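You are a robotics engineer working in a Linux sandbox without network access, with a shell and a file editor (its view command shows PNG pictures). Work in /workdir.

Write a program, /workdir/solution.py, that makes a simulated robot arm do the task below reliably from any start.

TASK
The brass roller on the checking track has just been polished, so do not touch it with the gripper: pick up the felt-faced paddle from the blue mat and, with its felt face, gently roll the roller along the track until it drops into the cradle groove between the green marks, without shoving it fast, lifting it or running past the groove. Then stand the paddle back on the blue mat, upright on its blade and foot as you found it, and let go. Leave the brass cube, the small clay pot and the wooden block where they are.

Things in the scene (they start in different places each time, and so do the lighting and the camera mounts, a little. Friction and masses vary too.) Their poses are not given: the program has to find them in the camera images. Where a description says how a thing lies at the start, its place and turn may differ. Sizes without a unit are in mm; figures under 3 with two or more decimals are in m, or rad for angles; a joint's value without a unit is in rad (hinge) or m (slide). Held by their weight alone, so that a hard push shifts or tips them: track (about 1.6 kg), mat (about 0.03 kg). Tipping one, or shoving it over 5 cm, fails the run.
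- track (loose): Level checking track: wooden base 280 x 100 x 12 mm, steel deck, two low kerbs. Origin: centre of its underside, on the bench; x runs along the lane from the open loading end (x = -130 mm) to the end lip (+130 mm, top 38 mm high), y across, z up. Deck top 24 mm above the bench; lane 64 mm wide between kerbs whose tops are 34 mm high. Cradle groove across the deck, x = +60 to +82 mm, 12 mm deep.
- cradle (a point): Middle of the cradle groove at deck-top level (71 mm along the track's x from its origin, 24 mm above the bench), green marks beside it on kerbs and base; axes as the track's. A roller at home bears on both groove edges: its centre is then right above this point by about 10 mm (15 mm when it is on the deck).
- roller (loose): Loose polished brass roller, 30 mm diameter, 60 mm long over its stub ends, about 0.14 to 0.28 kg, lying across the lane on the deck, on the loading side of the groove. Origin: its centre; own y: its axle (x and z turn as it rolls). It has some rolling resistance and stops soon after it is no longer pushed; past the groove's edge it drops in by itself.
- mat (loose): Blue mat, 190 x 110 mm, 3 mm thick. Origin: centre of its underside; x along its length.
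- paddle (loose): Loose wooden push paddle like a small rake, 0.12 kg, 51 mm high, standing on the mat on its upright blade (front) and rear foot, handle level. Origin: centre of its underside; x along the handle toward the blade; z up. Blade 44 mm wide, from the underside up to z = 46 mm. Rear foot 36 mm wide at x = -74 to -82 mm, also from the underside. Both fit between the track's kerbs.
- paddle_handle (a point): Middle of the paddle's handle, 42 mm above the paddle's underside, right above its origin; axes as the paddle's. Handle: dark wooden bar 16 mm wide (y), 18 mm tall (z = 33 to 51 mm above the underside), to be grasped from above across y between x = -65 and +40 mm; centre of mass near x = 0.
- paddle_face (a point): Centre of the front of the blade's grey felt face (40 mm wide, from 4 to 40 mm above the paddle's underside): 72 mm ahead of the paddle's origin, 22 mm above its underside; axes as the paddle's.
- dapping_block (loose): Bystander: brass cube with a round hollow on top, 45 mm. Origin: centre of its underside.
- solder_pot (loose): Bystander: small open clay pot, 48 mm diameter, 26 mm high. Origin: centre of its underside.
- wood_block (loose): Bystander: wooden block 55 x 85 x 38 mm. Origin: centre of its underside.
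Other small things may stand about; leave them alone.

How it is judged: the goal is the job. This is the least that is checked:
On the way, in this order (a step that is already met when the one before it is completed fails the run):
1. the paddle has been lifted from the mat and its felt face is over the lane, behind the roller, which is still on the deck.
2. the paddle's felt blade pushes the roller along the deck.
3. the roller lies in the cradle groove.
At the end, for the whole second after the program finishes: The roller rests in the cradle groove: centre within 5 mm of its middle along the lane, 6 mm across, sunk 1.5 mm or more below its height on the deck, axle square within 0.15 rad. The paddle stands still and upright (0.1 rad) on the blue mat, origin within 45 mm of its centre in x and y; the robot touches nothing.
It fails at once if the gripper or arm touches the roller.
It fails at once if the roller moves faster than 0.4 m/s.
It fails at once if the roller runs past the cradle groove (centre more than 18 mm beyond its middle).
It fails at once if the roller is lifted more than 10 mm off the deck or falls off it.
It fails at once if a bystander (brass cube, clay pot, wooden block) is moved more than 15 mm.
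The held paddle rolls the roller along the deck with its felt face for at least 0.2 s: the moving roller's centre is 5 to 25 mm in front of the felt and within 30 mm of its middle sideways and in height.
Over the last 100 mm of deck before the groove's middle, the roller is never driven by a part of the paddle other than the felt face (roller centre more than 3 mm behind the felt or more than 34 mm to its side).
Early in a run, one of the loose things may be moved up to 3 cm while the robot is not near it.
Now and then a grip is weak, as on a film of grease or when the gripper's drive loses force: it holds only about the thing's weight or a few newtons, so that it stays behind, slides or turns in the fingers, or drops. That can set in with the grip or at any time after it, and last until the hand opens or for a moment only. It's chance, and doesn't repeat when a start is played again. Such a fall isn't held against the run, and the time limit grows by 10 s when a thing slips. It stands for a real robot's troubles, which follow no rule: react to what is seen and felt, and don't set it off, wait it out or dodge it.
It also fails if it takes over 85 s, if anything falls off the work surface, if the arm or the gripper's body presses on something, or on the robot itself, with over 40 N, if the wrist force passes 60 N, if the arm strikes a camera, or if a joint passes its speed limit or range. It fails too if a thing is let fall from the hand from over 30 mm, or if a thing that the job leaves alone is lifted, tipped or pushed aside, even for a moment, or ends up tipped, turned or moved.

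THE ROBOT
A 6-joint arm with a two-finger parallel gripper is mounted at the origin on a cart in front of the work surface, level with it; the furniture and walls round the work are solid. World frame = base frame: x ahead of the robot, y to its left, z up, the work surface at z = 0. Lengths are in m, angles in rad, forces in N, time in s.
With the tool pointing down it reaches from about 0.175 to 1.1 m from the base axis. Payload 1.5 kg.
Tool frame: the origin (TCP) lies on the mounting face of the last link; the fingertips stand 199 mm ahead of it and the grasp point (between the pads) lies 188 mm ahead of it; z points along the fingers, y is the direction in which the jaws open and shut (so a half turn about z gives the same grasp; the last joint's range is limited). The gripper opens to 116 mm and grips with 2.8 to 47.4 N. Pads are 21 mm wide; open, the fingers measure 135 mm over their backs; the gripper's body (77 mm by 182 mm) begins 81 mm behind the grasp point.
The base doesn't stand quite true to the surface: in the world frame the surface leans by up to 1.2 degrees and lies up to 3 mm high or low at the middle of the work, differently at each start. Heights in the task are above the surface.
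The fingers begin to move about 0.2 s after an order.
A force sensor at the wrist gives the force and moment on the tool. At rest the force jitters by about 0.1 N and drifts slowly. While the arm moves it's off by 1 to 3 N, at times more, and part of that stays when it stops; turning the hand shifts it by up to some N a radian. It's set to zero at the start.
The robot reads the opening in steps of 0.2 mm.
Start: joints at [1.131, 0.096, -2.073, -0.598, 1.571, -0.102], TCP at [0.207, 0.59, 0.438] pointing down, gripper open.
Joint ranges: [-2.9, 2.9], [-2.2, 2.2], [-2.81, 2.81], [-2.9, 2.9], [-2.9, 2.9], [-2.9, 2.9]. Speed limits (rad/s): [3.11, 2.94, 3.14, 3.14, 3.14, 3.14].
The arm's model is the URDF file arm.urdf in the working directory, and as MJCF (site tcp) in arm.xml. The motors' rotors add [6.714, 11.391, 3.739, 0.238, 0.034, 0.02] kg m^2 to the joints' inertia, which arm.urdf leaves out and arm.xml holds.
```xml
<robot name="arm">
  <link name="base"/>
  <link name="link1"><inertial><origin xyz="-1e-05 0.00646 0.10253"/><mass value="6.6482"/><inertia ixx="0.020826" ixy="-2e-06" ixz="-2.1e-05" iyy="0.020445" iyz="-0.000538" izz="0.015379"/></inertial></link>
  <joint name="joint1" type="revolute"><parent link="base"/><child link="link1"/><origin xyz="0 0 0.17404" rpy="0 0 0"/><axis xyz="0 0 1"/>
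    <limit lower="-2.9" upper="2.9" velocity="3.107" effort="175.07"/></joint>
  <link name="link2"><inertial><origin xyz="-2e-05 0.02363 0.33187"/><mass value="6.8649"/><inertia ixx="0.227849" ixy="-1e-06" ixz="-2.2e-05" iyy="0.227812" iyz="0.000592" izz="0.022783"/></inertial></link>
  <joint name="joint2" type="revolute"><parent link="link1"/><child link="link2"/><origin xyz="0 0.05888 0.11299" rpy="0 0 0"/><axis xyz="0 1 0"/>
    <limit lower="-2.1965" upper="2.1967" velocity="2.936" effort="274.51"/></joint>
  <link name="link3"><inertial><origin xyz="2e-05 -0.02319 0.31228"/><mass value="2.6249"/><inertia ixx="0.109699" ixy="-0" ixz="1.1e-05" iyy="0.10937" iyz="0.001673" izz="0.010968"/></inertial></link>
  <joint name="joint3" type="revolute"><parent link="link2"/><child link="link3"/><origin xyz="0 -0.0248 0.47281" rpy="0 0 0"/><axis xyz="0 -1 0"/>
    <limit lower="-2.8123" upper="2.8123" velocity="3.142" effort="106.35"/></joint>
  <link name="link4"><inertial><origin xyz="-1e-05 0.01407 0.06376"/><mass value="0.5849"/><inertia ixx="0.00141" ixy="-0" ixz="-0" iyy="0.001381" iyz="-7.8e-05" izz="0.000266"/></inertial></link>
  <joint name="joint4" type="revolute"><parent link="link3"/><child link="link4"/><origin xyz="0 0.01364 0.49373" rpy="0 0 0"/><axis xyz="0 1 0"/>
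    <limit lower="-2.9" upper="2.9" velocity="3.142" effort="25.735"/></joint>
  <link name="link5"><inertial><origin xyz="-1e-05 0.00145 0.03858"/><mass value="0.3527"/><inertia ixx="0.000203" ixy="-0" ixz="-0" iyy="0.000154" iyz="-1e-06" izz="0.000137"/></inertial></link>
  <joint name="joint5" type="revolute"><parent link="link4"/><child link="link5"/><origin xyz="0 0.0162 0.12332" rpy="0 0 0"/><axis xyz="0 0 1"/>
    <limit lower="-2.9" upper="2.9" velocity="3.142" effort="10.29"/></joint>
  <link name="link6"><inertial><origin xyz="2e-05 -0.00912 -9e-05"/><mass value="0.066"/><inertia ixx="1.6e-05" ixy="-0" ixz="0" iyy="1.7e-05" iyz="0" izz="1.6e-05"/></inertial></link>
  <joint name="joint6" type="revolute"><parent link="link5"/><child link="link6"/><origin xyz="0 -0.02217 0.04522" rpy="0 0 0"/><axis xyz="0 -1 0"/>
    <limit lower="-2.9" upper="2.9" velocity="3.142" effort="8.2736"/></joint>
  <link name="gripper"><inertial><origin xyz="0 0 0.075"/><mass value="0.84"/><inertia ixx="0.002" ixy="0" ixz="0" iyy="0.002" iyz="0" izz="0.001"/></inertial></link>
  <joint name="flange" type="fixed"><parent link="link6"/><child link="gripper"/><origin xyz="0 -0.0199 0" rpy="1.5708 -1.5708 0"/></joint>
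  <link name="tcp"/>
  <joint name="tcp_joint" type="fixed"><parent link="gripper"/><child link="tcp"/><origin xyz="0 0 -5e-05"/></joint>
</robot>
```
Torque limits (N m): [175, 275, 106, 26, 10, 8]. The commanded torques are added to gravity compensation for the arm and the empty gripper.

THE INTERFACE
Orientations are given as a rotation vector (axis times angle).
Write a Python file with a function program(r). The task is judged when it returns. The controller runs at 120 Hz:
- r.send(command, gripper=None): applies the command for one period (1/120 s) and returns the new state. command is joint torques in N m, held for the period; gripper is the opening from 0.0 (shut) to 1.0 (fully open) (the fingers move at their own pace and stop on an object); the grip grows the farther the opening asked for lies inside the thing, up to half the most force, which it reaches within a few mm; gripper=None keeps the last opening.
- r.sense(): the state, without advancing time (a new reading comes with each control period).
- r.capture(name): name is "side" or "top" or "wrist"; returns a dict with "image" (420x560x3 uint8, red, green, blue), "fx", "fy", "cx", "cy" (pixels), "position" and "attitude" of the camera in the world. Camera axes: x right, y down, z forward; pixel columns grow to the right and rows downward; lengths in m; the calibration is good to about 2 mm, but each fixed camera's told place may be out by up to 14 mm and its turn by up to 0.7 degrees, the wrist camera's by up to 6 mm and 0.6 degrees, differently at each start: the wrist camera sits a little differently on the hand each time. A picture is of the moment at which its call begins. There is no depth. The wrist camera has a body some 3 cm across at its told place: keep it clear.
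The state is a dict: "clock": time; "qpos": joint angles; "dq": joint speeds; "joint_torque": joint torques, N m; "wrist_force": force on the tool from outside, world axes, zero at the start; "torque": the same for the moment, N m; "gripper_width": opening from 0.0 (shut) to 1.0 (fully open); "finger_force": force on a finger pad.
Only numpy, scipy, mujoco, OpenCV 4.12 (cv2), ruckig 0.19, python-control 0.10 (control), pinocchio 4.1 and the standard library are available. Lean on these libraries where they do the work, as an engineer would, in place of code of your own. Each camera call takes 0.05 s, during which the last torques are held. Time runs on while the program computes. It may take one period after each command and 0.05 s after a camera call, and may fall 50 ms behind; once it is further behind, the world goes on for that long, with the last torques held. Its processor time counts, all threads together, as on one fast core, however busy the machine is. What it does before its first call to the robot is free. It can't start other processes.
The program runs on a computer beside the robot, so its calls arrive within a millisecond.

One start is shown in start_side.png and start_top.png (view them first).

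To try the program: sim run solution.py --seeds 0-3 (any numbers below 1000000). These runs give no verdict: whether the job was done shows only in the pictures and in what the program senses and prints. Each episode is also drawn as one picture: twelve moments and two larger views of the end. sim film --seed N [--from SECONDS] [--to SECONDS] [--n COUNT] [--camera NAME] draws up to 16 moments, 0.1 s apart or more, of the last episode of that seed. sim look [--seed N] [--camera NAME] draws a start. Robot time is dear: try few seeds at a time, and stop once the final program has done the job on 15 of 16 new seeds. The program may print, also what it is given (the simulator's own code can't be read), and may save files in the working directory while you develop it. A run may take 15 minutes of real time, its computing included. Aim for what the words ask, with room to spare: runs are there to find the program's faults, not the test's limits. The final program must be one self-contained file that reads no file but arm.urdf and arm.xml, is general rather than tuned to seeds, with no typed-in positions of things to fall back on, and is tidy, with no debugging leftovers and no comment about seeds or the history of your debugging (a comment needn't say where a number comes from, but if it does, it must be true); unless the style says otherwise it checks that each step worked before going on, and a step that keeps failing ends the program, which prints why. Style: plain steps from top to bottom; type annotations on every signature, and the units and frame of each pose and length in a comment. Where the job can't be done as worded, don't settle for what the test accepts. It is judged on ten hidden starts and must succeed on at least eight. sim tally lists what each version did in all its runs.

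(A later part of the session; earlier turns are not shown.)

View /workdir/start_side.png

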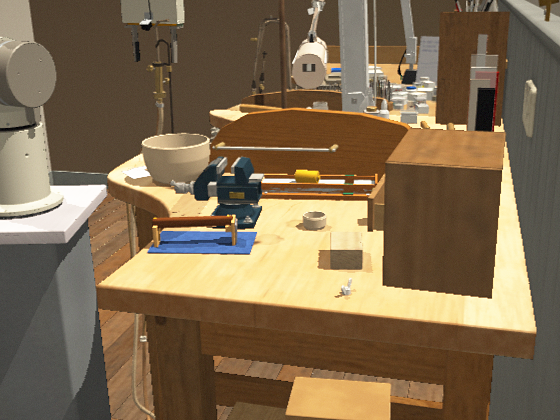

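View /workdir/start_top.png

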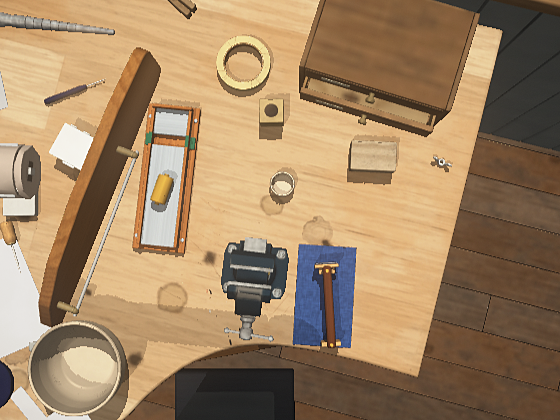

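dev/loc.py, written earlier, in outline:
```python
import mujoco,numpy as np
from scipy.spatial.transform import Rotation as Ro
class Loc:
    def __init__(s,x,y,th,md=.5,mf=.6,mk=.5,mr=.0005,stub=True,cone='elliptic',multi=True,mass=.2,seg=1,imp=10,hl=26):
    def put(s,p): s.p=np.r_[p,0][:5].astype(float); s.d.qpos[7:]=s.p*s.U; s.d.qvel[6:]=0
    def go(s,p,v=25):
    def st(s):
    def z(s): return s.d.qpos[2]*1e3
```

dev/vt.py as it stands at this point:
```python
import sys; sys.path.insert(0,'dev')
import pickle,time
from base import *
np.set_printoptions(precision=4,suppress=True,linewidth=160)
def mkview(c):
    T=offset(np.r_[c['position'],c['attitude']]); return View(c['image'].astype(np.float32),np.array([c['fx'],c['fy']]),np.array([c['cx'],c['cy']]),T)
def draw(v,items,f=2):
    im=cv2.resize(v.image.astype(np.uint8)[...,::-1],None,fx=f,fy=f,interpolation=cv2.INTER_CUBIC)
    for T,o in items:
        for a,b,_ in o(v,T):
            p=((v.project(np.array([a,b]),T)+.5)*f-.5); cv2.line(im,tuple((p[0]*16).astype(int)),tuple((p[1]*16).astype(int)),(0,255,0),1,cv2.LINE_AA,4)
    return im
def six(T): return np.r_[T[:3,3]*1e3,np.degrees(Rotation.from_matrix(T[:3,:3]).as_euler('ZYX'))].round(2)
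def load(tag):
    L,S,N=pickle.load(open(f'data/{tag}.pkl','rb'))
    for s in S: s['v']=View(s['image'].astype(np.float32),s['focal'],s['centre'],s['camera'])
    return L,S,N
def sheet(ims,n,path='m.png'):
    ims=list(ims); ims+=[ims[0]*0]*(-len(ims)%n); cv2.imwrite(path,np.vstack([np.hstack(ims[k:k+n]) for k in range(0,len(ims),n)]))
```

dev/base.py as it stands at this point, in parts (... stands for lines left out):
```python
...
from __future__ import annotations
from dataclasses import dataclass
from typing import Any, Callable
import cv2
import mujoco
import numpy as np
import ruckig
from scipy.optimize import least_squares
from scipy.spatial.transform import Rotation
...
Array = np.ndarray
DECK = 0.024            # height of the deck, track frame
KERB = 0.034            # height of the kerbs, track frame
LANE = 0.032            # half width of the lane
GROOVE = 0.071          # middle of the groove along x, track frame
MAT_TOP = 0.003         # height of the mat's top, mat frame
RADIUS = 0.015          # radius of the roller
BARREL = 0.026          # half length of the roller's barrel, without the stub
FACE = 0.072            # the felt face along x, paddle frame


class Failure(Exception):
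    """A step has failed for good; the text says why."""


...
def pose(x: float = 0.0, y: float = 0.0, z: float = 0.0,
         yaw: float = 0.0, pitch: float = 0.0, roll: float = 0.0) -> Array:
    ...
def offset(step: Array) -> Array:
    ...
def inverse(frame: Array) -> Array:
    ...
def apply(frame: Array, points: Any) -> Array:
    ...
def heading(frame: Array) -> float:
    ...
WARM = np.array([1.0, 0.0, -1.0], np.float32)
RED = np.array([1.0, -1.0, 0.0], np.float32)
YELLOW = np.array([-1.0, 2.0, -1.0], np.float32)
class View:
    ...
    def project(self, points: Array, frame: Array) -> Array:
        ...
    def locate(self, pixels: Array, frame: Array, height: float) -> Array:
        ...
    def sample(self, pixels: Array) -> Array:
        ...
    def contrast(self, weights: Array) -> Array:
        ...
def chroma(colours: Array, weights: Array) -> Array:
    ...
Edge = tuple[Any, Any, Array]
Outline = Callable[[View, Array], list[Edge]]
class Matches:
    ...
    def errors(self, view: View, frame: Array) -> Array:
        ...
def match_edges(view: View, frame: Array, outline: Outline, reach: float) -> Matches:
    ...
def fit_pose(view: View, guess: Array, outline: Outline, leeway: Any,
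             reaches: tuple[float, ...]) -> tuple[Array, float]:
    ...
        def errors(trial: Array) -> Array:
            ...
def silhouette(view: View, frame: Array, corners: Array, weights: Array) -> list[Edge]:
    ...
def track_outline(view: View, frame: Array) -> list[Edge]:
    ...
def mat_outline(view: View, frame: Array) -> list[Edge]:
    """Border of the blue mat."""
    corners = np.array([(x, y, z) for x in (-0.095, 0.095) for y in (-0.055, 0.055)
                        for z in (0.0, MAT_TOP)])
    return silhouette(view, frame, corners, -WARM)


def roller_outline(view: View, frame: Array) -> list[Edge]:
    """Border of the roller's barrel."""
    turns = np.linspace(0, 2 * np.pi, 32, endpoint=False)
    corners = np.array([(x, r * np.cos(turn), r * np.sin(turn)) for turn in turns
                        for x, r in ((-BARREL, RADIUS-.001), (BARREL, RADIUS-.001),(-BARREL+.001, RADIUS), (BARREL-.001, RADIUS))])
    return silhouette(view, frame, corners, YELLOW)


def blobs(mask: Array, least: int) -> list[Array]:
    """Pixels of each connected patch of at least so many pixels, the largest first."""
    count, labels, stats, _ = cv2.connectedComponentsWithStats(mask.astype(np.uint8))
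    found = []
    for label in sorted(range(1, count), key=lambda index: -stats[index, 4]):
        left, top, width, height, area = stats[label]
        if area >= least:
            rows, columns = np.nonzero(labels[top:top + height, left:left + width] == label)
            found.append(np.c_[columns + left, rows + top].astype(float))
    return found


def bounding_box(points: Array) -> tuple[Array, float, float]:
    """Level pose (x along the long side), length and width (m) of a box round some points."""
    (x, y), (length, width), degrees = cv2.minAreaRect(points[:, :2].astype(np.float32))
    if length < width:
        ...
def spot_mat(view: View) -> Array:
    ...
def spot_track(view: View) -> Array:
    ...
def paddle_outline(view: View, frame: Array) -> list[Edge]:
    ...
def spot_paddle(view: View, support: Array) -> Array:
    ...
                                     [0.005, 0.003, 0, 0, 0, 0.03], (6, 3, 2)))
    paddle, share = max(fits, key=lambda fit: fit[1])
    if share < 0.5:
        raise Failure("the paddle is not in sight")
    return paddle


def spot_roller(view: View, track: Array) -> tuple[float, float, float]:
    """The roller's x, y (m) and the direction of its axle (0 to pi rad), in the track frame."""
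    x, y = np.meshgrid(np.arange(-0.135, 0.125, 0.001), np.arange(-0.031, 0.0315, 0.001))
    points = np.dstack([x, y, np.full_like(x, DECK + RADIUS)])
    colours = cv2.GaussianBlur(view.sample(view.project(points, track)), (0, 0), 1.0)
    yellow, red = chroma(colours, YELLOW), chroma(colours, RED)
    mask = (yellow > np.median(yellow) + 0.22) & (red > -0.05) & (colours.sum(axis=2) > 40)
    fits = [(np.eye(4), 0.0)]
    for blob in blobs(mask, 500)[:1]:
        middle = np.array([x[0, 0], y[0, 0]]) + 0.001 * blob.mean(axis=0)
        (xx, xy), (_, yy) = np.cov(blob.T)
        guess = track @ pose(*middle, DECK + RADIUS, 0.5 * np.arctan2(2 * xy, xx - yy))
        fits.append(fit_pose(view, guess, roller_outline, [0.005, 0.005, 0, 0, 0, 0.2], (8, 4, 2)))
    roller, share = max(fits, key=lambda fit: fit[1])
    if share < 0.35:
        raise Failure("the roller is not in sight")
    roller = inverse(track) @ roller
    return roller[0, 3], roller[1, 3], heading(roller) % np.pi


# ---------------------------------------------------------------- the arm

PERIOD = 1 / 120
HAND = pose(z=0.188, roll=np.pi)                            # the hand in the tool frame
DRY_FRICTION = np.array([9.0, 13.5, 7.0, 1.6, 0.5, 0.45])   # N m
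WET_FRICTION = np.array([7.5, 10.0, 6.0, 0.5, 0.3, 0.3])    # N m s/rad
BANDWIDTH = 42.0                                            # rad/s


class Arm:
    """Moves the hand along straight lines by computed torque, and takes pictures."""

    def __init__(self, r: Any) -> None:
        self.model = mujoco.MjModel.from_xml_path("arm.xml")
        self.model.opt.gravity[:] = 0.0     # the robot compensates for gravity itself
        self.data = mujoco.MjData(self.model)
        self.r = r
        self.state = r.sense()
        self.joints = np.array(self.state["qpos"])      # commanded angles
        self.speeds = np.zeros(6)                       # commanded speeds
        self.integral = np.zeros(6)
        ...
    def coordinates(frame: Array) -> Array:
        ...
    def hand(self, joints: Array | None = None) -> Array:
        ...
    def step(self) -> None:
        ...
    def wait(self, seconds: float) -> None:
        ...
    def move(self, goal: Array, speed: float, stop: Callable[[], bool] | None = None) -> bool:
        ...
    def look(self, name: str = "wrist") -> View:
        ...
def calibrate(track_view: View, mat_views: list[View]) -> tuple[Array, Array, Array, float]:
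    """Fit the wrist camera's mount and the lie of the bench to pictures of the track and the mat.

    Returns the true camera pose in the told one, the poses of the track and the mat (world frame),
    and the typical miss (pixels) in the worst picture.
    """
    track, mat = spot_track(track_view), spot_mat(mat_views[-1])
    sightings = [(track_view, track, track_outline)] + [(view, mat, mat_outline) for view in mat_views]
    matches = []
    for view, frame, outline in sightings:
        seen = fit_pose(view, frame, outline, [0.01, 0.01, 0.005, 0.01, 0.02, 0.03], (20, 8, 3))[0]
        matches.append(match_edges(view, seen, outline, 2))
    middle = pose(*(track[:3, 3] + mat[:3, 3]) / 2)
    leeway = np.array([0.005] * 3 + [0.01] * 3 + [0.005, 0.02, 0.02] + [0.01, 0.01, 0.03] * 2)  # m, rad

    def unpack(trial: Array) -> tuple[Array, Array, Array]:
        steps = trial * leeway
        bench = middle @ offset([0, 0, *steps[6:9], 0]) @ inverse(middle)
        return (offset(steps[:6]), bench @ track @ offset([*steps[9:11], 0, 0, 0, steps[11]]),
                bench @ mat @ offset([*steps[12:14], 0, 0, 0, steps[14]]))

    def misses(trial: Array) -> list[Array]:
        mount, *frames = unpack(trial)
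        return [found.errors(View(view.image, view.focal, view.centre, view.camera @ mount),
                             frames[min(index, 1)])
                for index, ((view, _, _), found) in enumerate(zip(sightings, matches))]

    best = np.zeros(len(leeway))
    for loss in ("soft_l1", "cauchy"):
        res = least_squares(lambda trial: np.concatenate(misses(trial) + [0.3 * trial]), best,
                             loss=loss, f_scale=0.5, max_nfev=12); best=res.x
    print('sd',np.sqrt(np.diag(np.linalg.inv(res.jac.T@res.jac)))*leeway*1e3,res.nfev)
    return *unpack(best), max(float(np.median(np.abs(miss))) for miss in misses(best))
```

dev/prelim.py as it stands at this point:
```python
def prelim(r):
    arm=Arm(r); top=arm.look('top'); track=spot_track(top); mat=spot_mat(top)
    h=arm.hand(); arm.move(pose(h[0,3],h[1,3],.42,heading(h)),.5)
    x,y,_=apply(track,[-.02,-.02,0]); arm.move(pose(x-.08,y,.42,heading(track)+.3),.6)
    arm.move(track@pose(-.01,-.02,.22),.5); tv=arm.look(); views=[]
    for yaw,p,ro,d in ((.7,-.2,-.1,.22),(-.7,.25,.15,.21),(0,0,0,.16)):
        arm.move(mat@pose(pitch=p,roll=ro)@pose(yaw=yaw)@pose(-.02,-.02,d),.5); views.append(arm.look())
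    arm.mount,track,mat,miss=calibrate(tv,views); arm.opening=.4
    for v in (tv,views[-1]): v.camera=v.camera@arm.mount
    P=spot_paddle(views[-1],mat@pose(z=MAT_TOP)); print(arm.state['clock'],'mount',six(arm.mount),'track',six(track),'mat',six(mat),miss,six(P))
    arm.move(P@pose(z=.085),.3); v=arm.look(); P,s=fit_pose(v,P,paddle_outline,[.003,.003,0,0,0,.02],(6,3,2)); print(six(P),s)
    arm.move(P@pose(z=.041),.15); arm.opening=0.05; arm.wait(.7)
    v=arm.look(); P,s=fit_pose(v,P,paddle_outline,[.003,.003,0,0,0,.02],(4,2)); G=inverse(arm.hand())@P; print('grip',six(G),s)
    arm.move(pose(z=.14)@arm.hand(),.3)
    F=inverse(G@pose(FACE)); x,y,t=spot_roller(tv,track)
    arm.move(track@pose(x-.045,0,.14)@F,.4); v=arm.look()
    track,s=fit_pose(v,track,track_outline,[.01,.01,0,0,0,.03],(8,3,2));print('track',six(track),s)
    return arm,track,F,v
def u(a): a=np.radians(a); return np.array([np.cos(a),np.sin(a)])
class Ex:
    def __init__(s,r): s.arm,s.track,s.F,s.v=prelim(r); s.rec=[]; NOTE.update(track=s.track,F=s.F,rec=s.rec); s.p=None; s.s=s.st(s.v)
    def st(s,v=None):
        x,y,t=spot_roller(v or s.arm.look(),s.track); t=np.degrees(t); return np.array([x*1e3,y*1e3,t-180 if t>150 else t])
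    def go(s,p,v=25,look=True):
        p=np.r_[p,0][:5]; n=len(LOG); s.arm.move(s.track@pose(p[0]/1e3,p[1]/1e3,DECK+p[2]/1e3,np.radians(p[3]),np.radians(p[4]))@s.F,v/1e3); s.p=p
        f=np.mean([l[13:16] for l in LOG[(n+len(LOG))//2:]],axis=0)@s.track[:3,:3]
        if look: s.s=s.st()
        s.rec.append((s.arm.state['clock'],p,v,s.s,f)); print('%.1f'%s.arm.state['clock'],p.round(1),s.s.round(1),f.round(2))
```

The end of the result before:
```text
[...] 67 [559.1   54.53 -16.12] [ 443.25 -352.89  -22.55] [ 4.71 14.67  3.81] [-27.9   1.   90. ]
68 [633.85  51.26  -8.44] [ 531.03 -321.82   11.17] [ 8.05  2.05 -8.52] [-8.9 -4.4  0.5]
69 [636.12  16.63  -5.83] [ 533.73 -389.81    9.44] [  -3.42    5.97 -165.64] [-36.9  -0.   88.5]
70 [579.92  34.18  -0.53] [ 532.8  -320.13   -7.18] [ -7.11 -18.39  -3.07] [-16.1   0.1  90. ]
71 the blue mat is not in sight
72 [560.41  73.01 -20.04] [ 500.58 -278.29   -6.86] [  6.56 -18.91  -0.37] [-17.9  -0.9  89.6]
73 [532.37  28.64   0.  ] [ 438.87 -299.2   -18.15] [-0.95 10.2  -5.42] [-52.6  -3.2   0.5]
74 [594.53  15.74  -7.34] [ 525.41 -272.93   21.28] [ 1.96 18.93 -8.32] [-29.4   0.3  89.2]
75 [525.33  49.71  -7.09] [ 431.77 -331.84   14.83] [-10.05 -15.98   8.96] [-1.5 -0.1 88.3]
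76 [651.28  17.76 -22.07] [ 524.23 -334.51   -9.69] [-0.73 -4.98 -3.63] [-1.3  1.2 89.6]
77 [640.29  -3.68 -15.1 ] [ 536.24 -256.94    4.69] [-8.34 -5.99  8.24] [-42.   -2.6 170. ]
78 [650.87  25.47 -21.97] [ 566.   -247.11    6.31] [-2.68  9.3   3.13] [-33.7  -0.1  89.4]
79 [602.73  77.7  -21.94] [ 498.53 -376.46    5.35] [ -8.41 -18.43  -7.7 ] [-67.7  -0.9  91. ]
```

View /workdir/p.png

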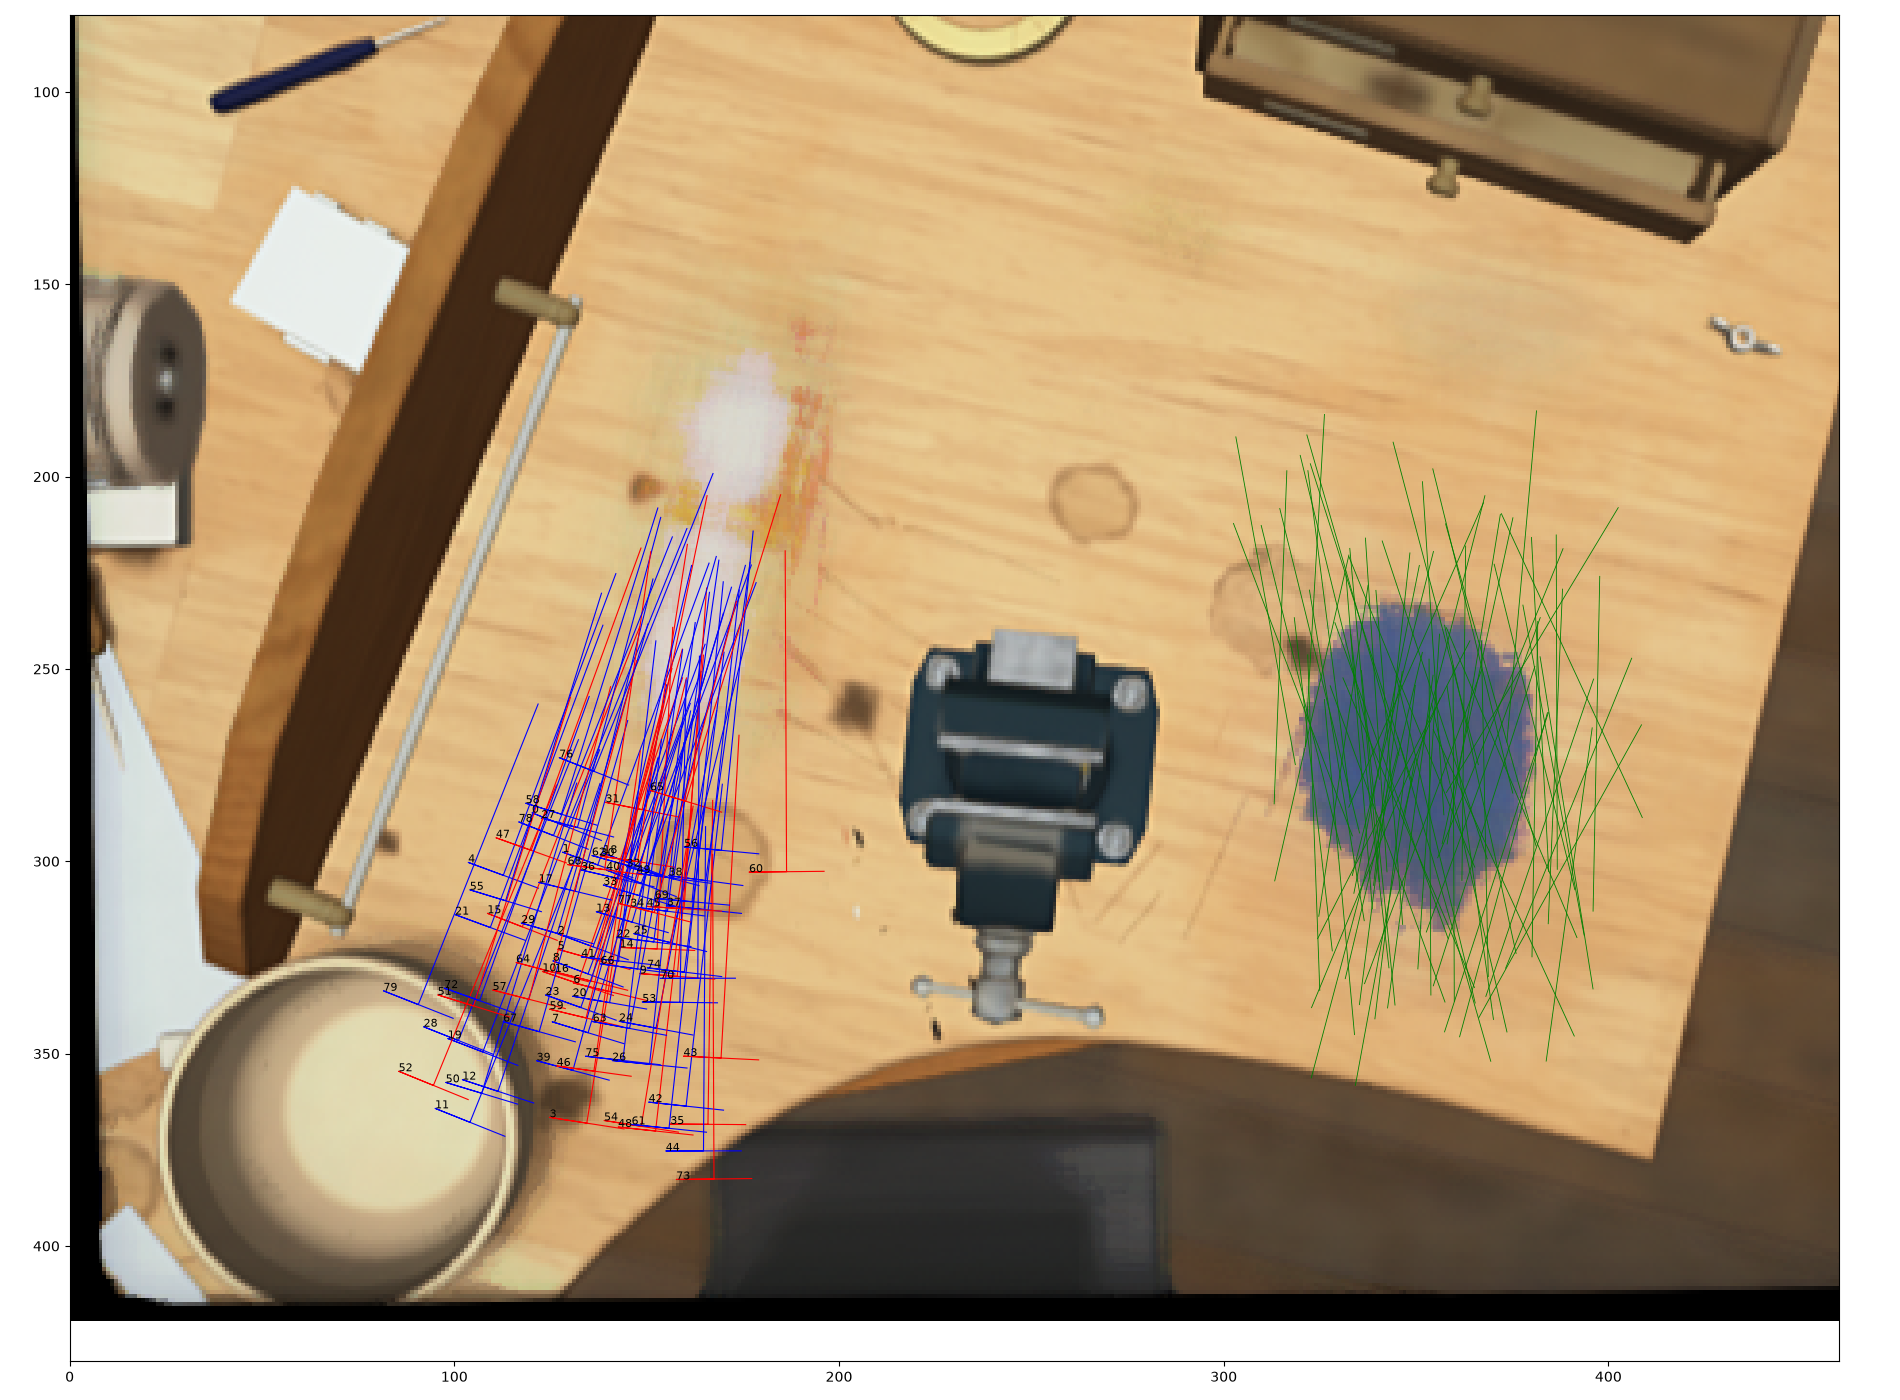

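```bash
cd /workdir; cat >> dev/loc.py <<'E'
ENS=[dict(md=.6,mf=.3,mk=.5,mr=.0003,hl=15),dict(md=.3,mf=.3,mk=.3,mr=.0005,hl=15),dict(md=.8,mf=.2,mk=.6,mr=.0005,hl=15),dict(md=.5,mf=.5,mk=.5,mr=.0005,hl=15),dict(md=.5,mf=.3,mk=.5,mr=.0005,seg=3)]
def support(th,psi,pitch):
    "distance from roller centre to a touching face, and the contact point"
    f=np.r_[u(psi)*np.cos(np.radians(pitch)),-np.sin(np.radians(pitch))]; a=np.r_[u(th),0]; k=f@a; r=f-k*a; n=np.linalg.norm(r)+1e-9
    return f,max(26*abs(k)+15*n,30*abs(k)+4.5*n),-26*np.sign(k)*a-15*r/n
E
cat > dev/l3.py <<'E'
from loc import *
from multiprocessing import Pool
def run(a):
    th,psi,pitch,drag,k=a
    y=-(32-26*np.sin(np.radians(th))-14.2*np.cos(np.radians(th)))+.3
    L=Loc(-60,y,th,**k)
    for i in range(40):
        x,y,t=L.st()
        if x>-40: break
        f,d,c=support(t,psi,pitch); c=c+[x,y,15]; z=12 if pitch else 10.7
        back=(c[2]-z)*np.tan(np.radians(pitch))
        if i==0:
            L.put([*(np.array([x,y])-u(psi)*((d+.5)/f[:2].dot(u(psi))+(15-z)*np.tan(np.radians(pitch)))+u(psi+90)*((c[:2]-[x,y])@u(psi+90)+8*np.sign(drag-psi)*-1)),z,psi,pitch])
        L.go(L.p+[*(2*u(drag)),0,0,0])
    x,y,t=L.st(); return (t-th)/max(x+60,1)*20
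for th in (25,35,45):
  for psi in (10,0,-15,-30,-45):
    for pitch in (0,20,35):
      o='%3d psi %3d pitch %2d'%(th,psi,pitch)
      with Pool(4) as p: R=np.array(p.map(run,[(th,psi,pitch,drag,k) for drag in (0,-20,-45) for k in ENS])).reshape(3,-1)
      print(o,*['|'+' '.join('%3.0f'%x for x in r) for r in R])
E
time python dev/l3.py
```

```text
 25 psi  10 pitch  0 | -2   3  -8   4  -2 | -0   5  -7   5   1 | -1   6 -11   5   0
 25 psi  10 pitch 20 | -6  -5  -8  -2  -7 | -9  -8 -10  -8  -8 |-13  -9 -15 -12 -10
 25 psi  10 pitch 35 |  1   3  -0   4  -1 | -7  -2  -7 -11  -5 |-17 -11 -19 -23 -11
 25 psi   0 pitch  0 | -8  -4 -13  -4  -7 | -8  -4 -14  -5  -6 |-11  -4 -17  -6  -7
 25 psi   0 pitch 20 |-11  -7 -15  -8 -11 |-14 -10 -17 -14 -12 |-19 -16 -22 -20 -16
 25 psi   0 pitch 35 | -4   1  -6  17  -6 |-11  -4 -12 -17 -10 |-21 -12 -22 -23 -17
 25 psi -15 pitch  0 |-21 -15 -23 -17 -19 |-23 -15 -25 -21 -20 |-24 -18 -24 -23 -21
 25 psi -15 pitch 20 |-18  -9 -23 -12 -17 |-23 -13 -25 -25 -20 |-24 -17 -24 -24 -24
 25 psi -15 pitch 35 |-12   2 -17  31 -15 |-21  -4 -22 -23 -20 |-24 -13 -24 -24 -24
 25 psi -30 pitch  0 |-24  -7 -24 -24 -24 |-23  -5 -23 -23 -23 |-23  -4 -11 -23 -23
 25 psi -30 pitch 20 |-23  -5 -23 -23 -23 |-24  -6 -25 -24 -24 |-23  -8 -22 -23 -25
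 25 psi -30 pitch 35 |-21   8 -24  21 -23 |-23  22 -23 -24 -23 |-24  34 -24 -24 -24
 25 psi -45 pitch  0 |-23  20  20 -23 -23 |-24  26  20 -21 -24 |-24  27  22  19 -24
 25 psi -45 pitch 20 |-25  20 -25 -25 -25 |-24  28 -24 -24 -24 |-24  29 -25 -25 -24
 25 psi -45 pitch 35 |-24  18 -24 -24 -24 |-23  29 -24 -23 -23 |-24  36 -24  30 -24
 35 psi  10 pitch  0 | -4  -4  -9  -4  -4 | -4  -4  -9  -4  -4 | -4  -4 -10  -4  -4
 35 psi  10 pitch 20 | -7  -3 -12   6  -8 | -9  -4 -13  -6  -8 |-14  -9 -19 -10 -10
 35 psi  10 pitch 35 | -0   6  -4  17  -0 | -5   5  -9  -2  -2 |-14  -3 -19 -16  -7
 35 psi   0 pitch  0 |-14  -8 -17  -5 -13 |-14  -3 -18  -3  -9 |-14  -4 -19  -3 -12
 35 psi   0 pitch 20 | -9  -0 -16  14  -7 |-11   0 -18   2  -9 |-14  -3 -21  -8 -11
 35 psi   0 pitch 35 | -1  12 -11  35   0 | -7  14 -14  50  -5 |-16   7 -20 -12 -12
 35 psi -15 pitch  0 |-11   6 -25  10 -10 |-12  16 -28  22 -10 |-14  28 -29  38  -8
 35 psi -15 pitch 20 |-11  11 -23  27  -7 |-14  22 -27  37 -14 |-16  31 -27  42 -13
 35 psi -15 pitch 35 | -6  22 -19  28  -5 | -6  31 -20  38  -5 |-13  39 -22  46 -11
 35 psi -30 pitch  0 | 25  25 -15  25  25 | 28  33  -4  35  26 | 24  27  -4  25  24
 35 psi -30 pitch 20 | 18  23 -26  23  17 | 28  33 -30  37  26 | 24  27 -31  26  24
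 35 psi -30 pitch 35 |  1  23 -22  23   5 | 30  35 -23  38  25 | 26  29  23  34  25
 35 psi -45 pitch  0 | 10  10   8  10  10 | 13  26   9  11  13 | 10  24   6   9  15
 35 psi -45 pitch 20 | 10  10  10  10  10 | 11  27   9  13  11 | 21  25   9  41  16
 35 psi -45 pitch 35 |  9  10   9  10  10 | 13  28  10  10  10 | 26  30  14  26  17
 45 psi  10 pitch  0 | -9  -2 -14   2  -6 | -4   7 -14  10  -3 | -2  16 -14  24   1
 45 psi  10 pitch 20 | -2   4 -10  15  -2 | -2   9 -11  17   1 | -2  15 -15  23   1
 45 psi  10 pitch 35 |  3  11  -7  41   5 |  2  16 -10  56   6 | -2  21 -14 124   3
 45 psi   0 pitch  0 | -2   8 -14  10   2 |  4  18 -11  21   5 |  8  26 -12  31   9
 45 psi   0 pitch 20 |  4  12 -11  18   5 |  4  20 -11  26   6 |  7  26 -13  33   7
 45 psi   0 pitch 35 |  7  17 -11  34  13 |  9  23 -12  42  13 | 11  29 -13  65  12
 45 psi -15 pitch  0 | 24  24  -0  28  20 | 27  28   7  28  24 | 29  33   9  35  27
 45 psi -15 pitch 20 | 20  25  -5  29  18 | 25  28  -2  29  21 | 29  32  -3  36  24
 45 psi -15 pitch 35 | 17  27  -5  24  16 | 29  29   8  31  22 | 32  34  30  37  25
 45 psi -30 pitch  0 | 15  16  15  14  15 | 24  28  18  31  23 | 15  19  14  18  15
 45 psi -30 pitch 20 | 15  16  15  15  15 | 23  29  17  32  23 | 15  19  14  22  15
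 45 psi -30 pitch 35 | 15  17  15  15  15 | 26  30  23  31  22 | 18  20  16  28  16
 45 psi -45 pitch  0 |  0   5  -1   0   0 | 16  25   1  25  15 | -0  18   2  -2   9
 45 psi -45 pitch 20 | -0   1   0  -0  -0 | 15  26   3  22  14 | 15  20   0  52  10
 45 psi -45 pitch 35 |  0   0  -0   0   0 | 16  27   8  18  12 | 21  23   9  23  14

real	0m57.064s
user	2m51.137s
sys	0m4.516s
```

```bash
cd /workdir; cat > dev/t10.py <<'E'
from vt import *
top=pickle.load(open('data/e1.pkl','rb'))[0]; v=mkview(top); I=np.eye(4)
rows,_=pickle.load(open('data/rows.pkl','rb'))
def line(P,z): P=np.array(P,float); return v.locate(np.vstack([np.linspace(a,b,30) for a,b in zip(P,P[1:])]),I,z)[:,:2]
t=np.linspace(0,6.3,100)
vise=np.vstack([line([(260,250),(227,252),(224,290)],.1),line([(225,290),(232,300),(232,318),(238,326),(219,330)],.06)])
left=np.vstack([line([(134,155),(74,317)],.073),line(np.c_[70+47*np.cos(t),370+47*np.sin(t)],.075)]); 
u=lambda a:np.array([np.cos(np.radians(a)),np.sin(np.radians(a))])
def clear(T,c,psi,O):
    Q=apply(inverse(T@pose(*c/1e3,0,np.radians(psi))),np.c_[O,O[:,0]*0])[:,:2]*1e3
    return np.hypot(np.maximum(abs(Q[:,0]+77)-77,0),np.maximum(abs(Q[:,1])-18,0)).min()
for s,T,M,P,R in rows:
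    if abs(R[2]-1.57)<.5: continue
    x=R[0]*1e3; th0=(np.degrees(R[2])+90)%180-90; o=[]
    for sg in (1,-1):
        ok=[]
        for psi in range(-10,61,2):
            th=psi+14; c=np.array([x+th*.45,-2*sg])-26*u(sg*th)-8*sg*u(sg*th+90)-20*sg*u(sg*psi+90)
            if clear(T,c,sg*psi,np.vstack([vise,left]))>7: ok.append(psi)
        o.append((ok[0],ok[-1]) if ok else None)
    print(s,'x %.0f th %.0f yaw %.0f'%(x,th0,np.degrees(heading(T))),o)
E
python dev/t10.py
```

```text
3 x -35 th 6 yaw -9 [(-10, 30), None]
5 x -41 th 11 yaw -16 [(-10, 32), (-10, 14)]
6 x -11 th 3 yaw -14 [(-10, 32), (-10, 18)]
9 x 9 th 9 yaw -5 [(-10, 22), (-10, 26)]
10 x -71 th 1 yaw -19 [(-10, 36), (-10, 14)]
14 x 9 th 7 yaw -3 [(-10, 60), (-10, 20)]
15 x -32 th 14 yaw -22 [(-10, 42), (-10, 2)]
16 x -59 th 9 yaw -15 [(-10, 34), (-10, 14)]
30 x 24 th 3 yaw -9 [(-10, 60), (-10, 14)]
31 x 3 th 4 yaw -12 [(-10, 60), (-10, 12)]
35 x -87 th 11 yaw -1 [(-10, 14), (-10, 38)]
43 x -18 th -8 yaw -3 [(-10, 10), (-10, 36)]
45 x -34 th 14 yaw -4 [(-10, 60), (-10, 22)]
46 x -40 th 3 yaw -8 [(-10, 38), (-10, -8)]
47 x -30 th 1 yaw -20 [(-10, 42), (-10, 0)]
48 x -40 th -5 yaw -7 [(-10, 22), (-10, 0)]
51 x 1 th 0 yaw -18 [(-6, 54), None]
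52 x -55 th -5 yaw -23 [(10, 60), None]
54 x -48 th 8 yaw -9 [(-10, 22), (-10, -2)]
57 x -48 th -5 yaw -15 [(-10, 44), (-10, 6)]
59 x -68 th 15 yaw -14 [(-10, 36), (-10, 16)]
60 x -11 th 0 yaw -0 [(-10, 60), (-10, 36)]
64 x -43 th -6 yaw -15 [(-10, 38), (-10, 8)]
65 x 20 th 5 yaw -18 [(-10, 60), (-10, 20)]
68 x -9 th 1 yaw -8 [(-10, 60), (-10, 2)]
73 x -53 th 1 yaw 0 [(-10, 16), (-10, 8)]
77 x -42 th -10 yaw -15 [(-10, 22), (-10, 22)]
```

```bash
cd /workdir; python - <<'E'
s=open('dev/base.py').read()
i=s.index('def roller_outline');j=s.index('def blobs')
s=s[:i]+'''def roller_outline(view: View, frame: Array) -> list[Edge]:
    """Border of the roller's barrel, but for the part that the stubs may hide."""
    turns = np.linspace(0, 2 * np.pi, 32, endpoint=False)
    rings = ((BARREL - 0.001, RADIUS), (BARREL, RADIUS - 0.001))        # m: along the axle, radius
    corners = np.array([(end * x, radius * np.cos(turn), radius * np.sin(turn))
                        for turn in turns for x, radius in rings for end in (-1, 1)])
    edges = silhouette(view, frame, corners, YELLOW)
    stubs = view.project(np.array([(-STUB, 0, 0), (STUB, 0, 0)]), frame)
    pixel = np.linalg.norm(stubs[1] - stubs[0]) / (2 * STUB)            # pixels per m
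    pieces = []
    for start, end, weights in edges:
        cuts = np.linspace(start, end, 2 + int(np.linalg.norm(end - start) / 0.004))
        middles = view.project((cuts[1:] + cuts[:-1]) / 2, frame)
        clear = np.linalg.norm(middles[:, None] - stubs, axis=2).min(axis=1) > 0.007 * pixel
        pieces += [(cuts[index], cuts[index + 1], weights) for index in np.flatnonzero(clear)]
    return pieces


'''+s[j:]
i=s.index('def spot_roller');j=s.index('# ---------------------------------------------------------------- the arm')
s=s[:i]+'''def spot_roller(view: View, track: Array) -> tuple[float, float, float]:
    """The roller's x, y (m) and the direction of its axle (0 to pi rad), in the track frame."""
    cell = 0.0015       # m, of a plan of the lane at the height of the axle
    x, y = np.meshgrid(np.arange(-100, 91) * cell, np.arange(-33, 34) * cell)
    colours = view.sample(view.project(np.dstack([x, y, np.full_like(x, DECK + RADIUS)]), track))
    warm, red, yellow = (chroma(cv2.blur(colours, (2, 2)), weights) for weights in (WARM, RED, YELLOW))
    seen = colours.sum(axis=2) > 40
    lane = seen & (np.abs(y) < LANE)
    if lane.sum() < 500:
        raise Failure("the lane is not in sight")
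    deck = lane & (warm < np.quantile(warm[lane], 0.2) + 0.2)
    brass = seen & (yellow > np.median(yellow[deck]) + 0.25) & (red > np.median(red[deck]) - 0.1)
    votes = brass.astype(np.float32) - deck

    # The roller's plan should cover as much brass and as little deck as it can.
    guesses = []
    for yaw in np.arange(0, np.pi, np.pi / 18):
        plan = np.zeros((43, 43), np.float32)
        for size in ((2 * BARREL / cell, 2 * RADIUS / cell), (2 * STUB / cell, 0.008 / cell)):
            cv2.fillConvexPoly(plan, np.rint(cv2.boxPoints(((21, 21), size, np.degrees(yaw)))).astype(int), 1.0)
        _, score, _, (column, row) = cv2.minMaxLoc(cv2.matchTemplate(votes, plan, cv2.TM_CCORR))
        guesses.append((score, x[0, column + 21], y[row + 21, 0], yaw))
    score, at_x, at_y, yaw = max(guesses)
    share = 0.0
    for reaches in ((8, 4), (4, 2)):
        sag = max(0.0, 0.011 - abs(at_x - GROOVE)) if abs(np.cos(yaw)) < 0.3 else 0.0
        guess = track @ pose(at_x, at_y, DECK + np.sqrt(RADIUS ** 2 - sag ** 2), yaw)
        roller, share = fit_pose(view, guess, roller_outline, [0.003, 0.003, 0, 0, 0, 0.1], reaches)
        roller = inverse(track) @ roller
        at_x, at_y, yaw = roller[0, 3], roller[1, 3], heading(roller) % np.pi
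    if score < 150 or share < 0.35:
        raise Failure("the roller is not in sight")
    return at_x, at_y, yaw


'''+s[j:]
s=s.replace("FACE = 0.072","STUB = 0.030            # half length of the roller over its stubs\nFACE = 0.072")
s=s.replace("    print('sd',np.sqrt(np.diag(np.linalg.inv(res.jac.T@res.jac)))*leeway*1e3,res.nfev)\n","")
open('dev/base.py','w').write(s)
s=open('dev/prelim.py').read()
s=s.replace("P@pose(z=.041)","P@pose(z=.044)").replace("p=np.r_[p,0][:5]","p=np.r_[p,0,0][:6]").replace("np.radians(p[4]))","np.radians(p[4]),np.radians(p[5]))")
s=s.replace("arm.move(track@pose(-.01,-.02,.22),.5); tv","arm.look(); arm.move(track@pose(-.01,.05,.3),.5); arm.look(); arm.move(track@pose(-.01,-.02,.22),.5); tv")
s=s.replace("    arm.move(pose(z=.14)","    arm.look('top')\n    arm.move(pose(z=.14)")
open('dev/prelim.py','w').write(s)
E
cat > dev/t11.py <<'E'
from vt import *
L,S,N=load(sys.argv[1]); T=N['track']
S=[s for s in S if s['t']>=N['rec'][0][0]-.2]
for s,r in zip(S,N['rec']):
    t=time.time(); q=spot_roller(s['v'],T); print((np.array(q)*[1e3,1e3,57.3]).round(1),r[3].round(1),round(time.time()-t,3))
E
python dev/t11.py e2
cat > dev/b3.py <<'E'
def support(th,psi,pitch):
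    f=np.r_[u(psi)*np.cos(np.radians(pitch)),-np.sin(np.radians(pitch))]; a=np.r_[u(th),0]; k=f@a; r=f-k*a; n=np.linalg.norm(r)+1e-9
    return f,max(26*abs(k)+15*n,30*abs(k)+4.5*n),-26*np.sign(k)*a-15*r/n
def touch(s,psi,pitch,z,lat):
    x,y,t=s; f,d,c=support(t,psi,pitch)
    return np.array([x,y])-u(psi)*(d/np.cos(np.radians(pitch))+(15-z)*np.tan(np.radians(pitch)))+u(psi+90)*lat
def program(r):
    try:
        e=Ex(r); x,y,th=e.s; psi=th-8; c=touch(e.s,psi,0,12.5,-10)
        e.go([*(c-5*u(psi)),60,psi],300); e.go([*(c-5*u(psi)),12.5,psi],100); print('shift')
        for i in range(5):
            x,y,th=e.s; room=y+(32-26*abs(np.sin(np.radians(th)))-14.2)-2
            if room<1.5: break
            c=touch(e.s,psi,0,12.5,-10)
            if i==0: e.go([*c,12.5,psi])
            e.go([*(c+1.5*u(th)-min(room,6)*u(th+90)),12.5,psi])
        print('A'); p=e.p[:2]-2*u(psi); e.go([*p,12.5,psi],look=False)
        for i in range(22):
            x,y,th=e.s; psi=min(th+5,PMAX); c=np.array([x,y])-26*u(th)-8.5*u(th+90)-20*u(psi+90)
            if th>psi+12: break
            if i==0: e.go([*(c-7*u(th)),12.5,psi],60); e.go([*(c-1*u(th)),12.5,psi])
            e.go([*(c+3*u(th-30)),12.5,psi])
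        print('B'); e.go([*(e.p[:2]-4*u(th)),12.5,e.p[3]],look=False); e.go([*e.p[:2],40,e.p[3]],100,look=False)
        for i in range(30):
            x,y,th=e.s; psi=np.clip(th-70,-32,8); f,d,c=support(th,psi,20); lat=min(0,c[:2]@u(psi+90)+10); c=touch(e.s,psi,20,12.5,lat)
            if i==0: e.go([*(c-5*u(psi)),40,psi,20],200,look=False); e.go([*(c-5*u(psi)),12.5,psi,20],60); e.go([*c,12.5,psi,20])
            e.go([*(c+5*u(psi-0)),12.5,psi,20])
            if x>64 or th<15: break
        e.go([*(e.p[:2]-[5,0]),50,0,20],100,look=False); e.go([45,0,80,0,0],200)
    finally: dump(TAG)
E
(cat dev/base.py dev/hook.py dev/prelim.py dev/b3.py; echo "PMAX=26;TAG='e3'") > dev/e3.py; sim run dev/e3.py --seeds 16
```

```text
[-35.   -2.5   5.9] [-35.   -2.5   5.9] 0.138
[-35.   -2.3   6. ] [-35.   -2.3   5.9] 0.113
[-35.   -2.4   5.8] [-35.   -2.4   5.9] 0.119
[-32.5  -2.1   5.5] [-32.5  -2.1   5.5] 0.115
[-29.3  -1.8   5.4] [-29.4  -1.8   5.4] 0.14
[-26.6  -1.4   5.4] [-26.6  -1.4   5.4] 0.126
[-26.5  -1.3   5.3] [-30.5  -1.7   5.3] 0.13
[-26.8  -1.4   5.4] [-30.7  -1.8   5.3] 0.126
[-26.7  -1.5   5.4] [-26.8  -1.5   5.5] 0.135
[-27.   -1.6   5.3] [-27.   -1.6   5.3] 0.129
[-25.   -0.2   9.8] [-25.1  -0.2   9.8] 0.112
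[-23.1   0.8  14.3] [-23.2   0.8  14.3] 0.107
[-21.2   1.6  18.6] [-21.2   1.6  18.6] 0.107
[-17.6   3.6  23.3] [-19.3   2.8  23.3] 0.111
[-17.3   3.8  27.6] [-17.3   3.8  27.6] 0.107
[-15.4   4.9  32. ] [-15.5   4.9  31.9] 0.137
[-13.6   5.7  36.1] [-13.5   5.8  36.1] 0.126
[-10.7   5.7  37.9] [-10.7   5.7  37.9] 0.136
[-7.8  5.5 39.5] [-7.8  5.5 39.5] 0.113
[-4.8  5.3 40.9] [-4.8  5.3 40.9] 0.101
[-1.7  5.1 41.2] [-1.6  5.2 41.3] 0.1
[ 1.4  5.2 41.8] [ 1.4  5.2 41.8] 0.103
[ 4.5  5.1 42.2] [ 4.5  5.1 42.2] 0.106
[ 7.8  5.  42.5] [ 7.8  5.  42.5] 0.114
[11.4  5.  42.5] [11.4  5.1 42.5] 0.11
[15.3  4.9 41.9] [15.4  4.9 41.9] 0.112
[18.9  4.8 41.9] [18.9  4.8 42. ] 0.108
[22.4  4.8 42. ] [22.5  4.9 42. ] 0.104
[26.1  4.9 41.5] [26.1  4.9 41.5] 0.107
[29.4  4.8 41.7] [29.4  4.8 41.7] 0.102
[33.   5.  40.7] [33.   5.  40.7] 0.122
seed 16: stopped at 11.02 s: the program stopped with an error, or used up its computing time (11.02 s, 0.15 s of it while the program computed)
  peaks (forces smoothed over 0.04 s; joint_speed as a share of its limit): {'wrist_N': 2.68, 'joint_speed': 0.75}
  printed:
    Traceback (most recent call last):
      File "/workdir/dev/e3.py", line 526, in program
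        e=Ex(r); x,y,th=e.s; psi=th-8; c=touch(e.s,psi,0,12.5,-10)
      File "/workdir/dev/e3.py", line 510, in __init__
        def __init__(s,r): s.arm,s.track,s.F,s.v=prelim(r); s.rec=[]; NOTE.update(track=s.track,F=s.F,rec=s.rec); s.p=None; s.s=s.st(s.v)
                                                 ~~~~~~^^^
      File "/workdir/dev/e3.py", line 504, in prelim
        F=inverse(G@pose(FACE)); x,y,t=spot_roller(tv,track)
                                       ~~~~~~~~~~~^^^^^^^^^^
      File "/workdir/dev/e3.py", line 344, in spot_roller
        raise Failure("the roller is not in sight")
    program.Failure: the roller is not in sight
    7.9 mount [ 0.71 -2.7   2.26  0.04 -0.06  0.17] track [625.56  35.57  -3.66 -15.04  -0.13  -1.07] mat [ 521.83 -311.97    3.12    8.77    0.31   -1.04] 0.17917421372038828 [ 512.44 -306.21    6.04   17.1     0.46   -0.98]
    [ 512.28 -306.55    6.04   17.14    0.46   -0.98] 0.7889908256880734
    grip [  0.01   0.2  -44.03  -0.1    0.     0.01] 0.6428571428571429
seed 16 drawn, picture: /workdir/pics/film_6_16.png
1 run
```

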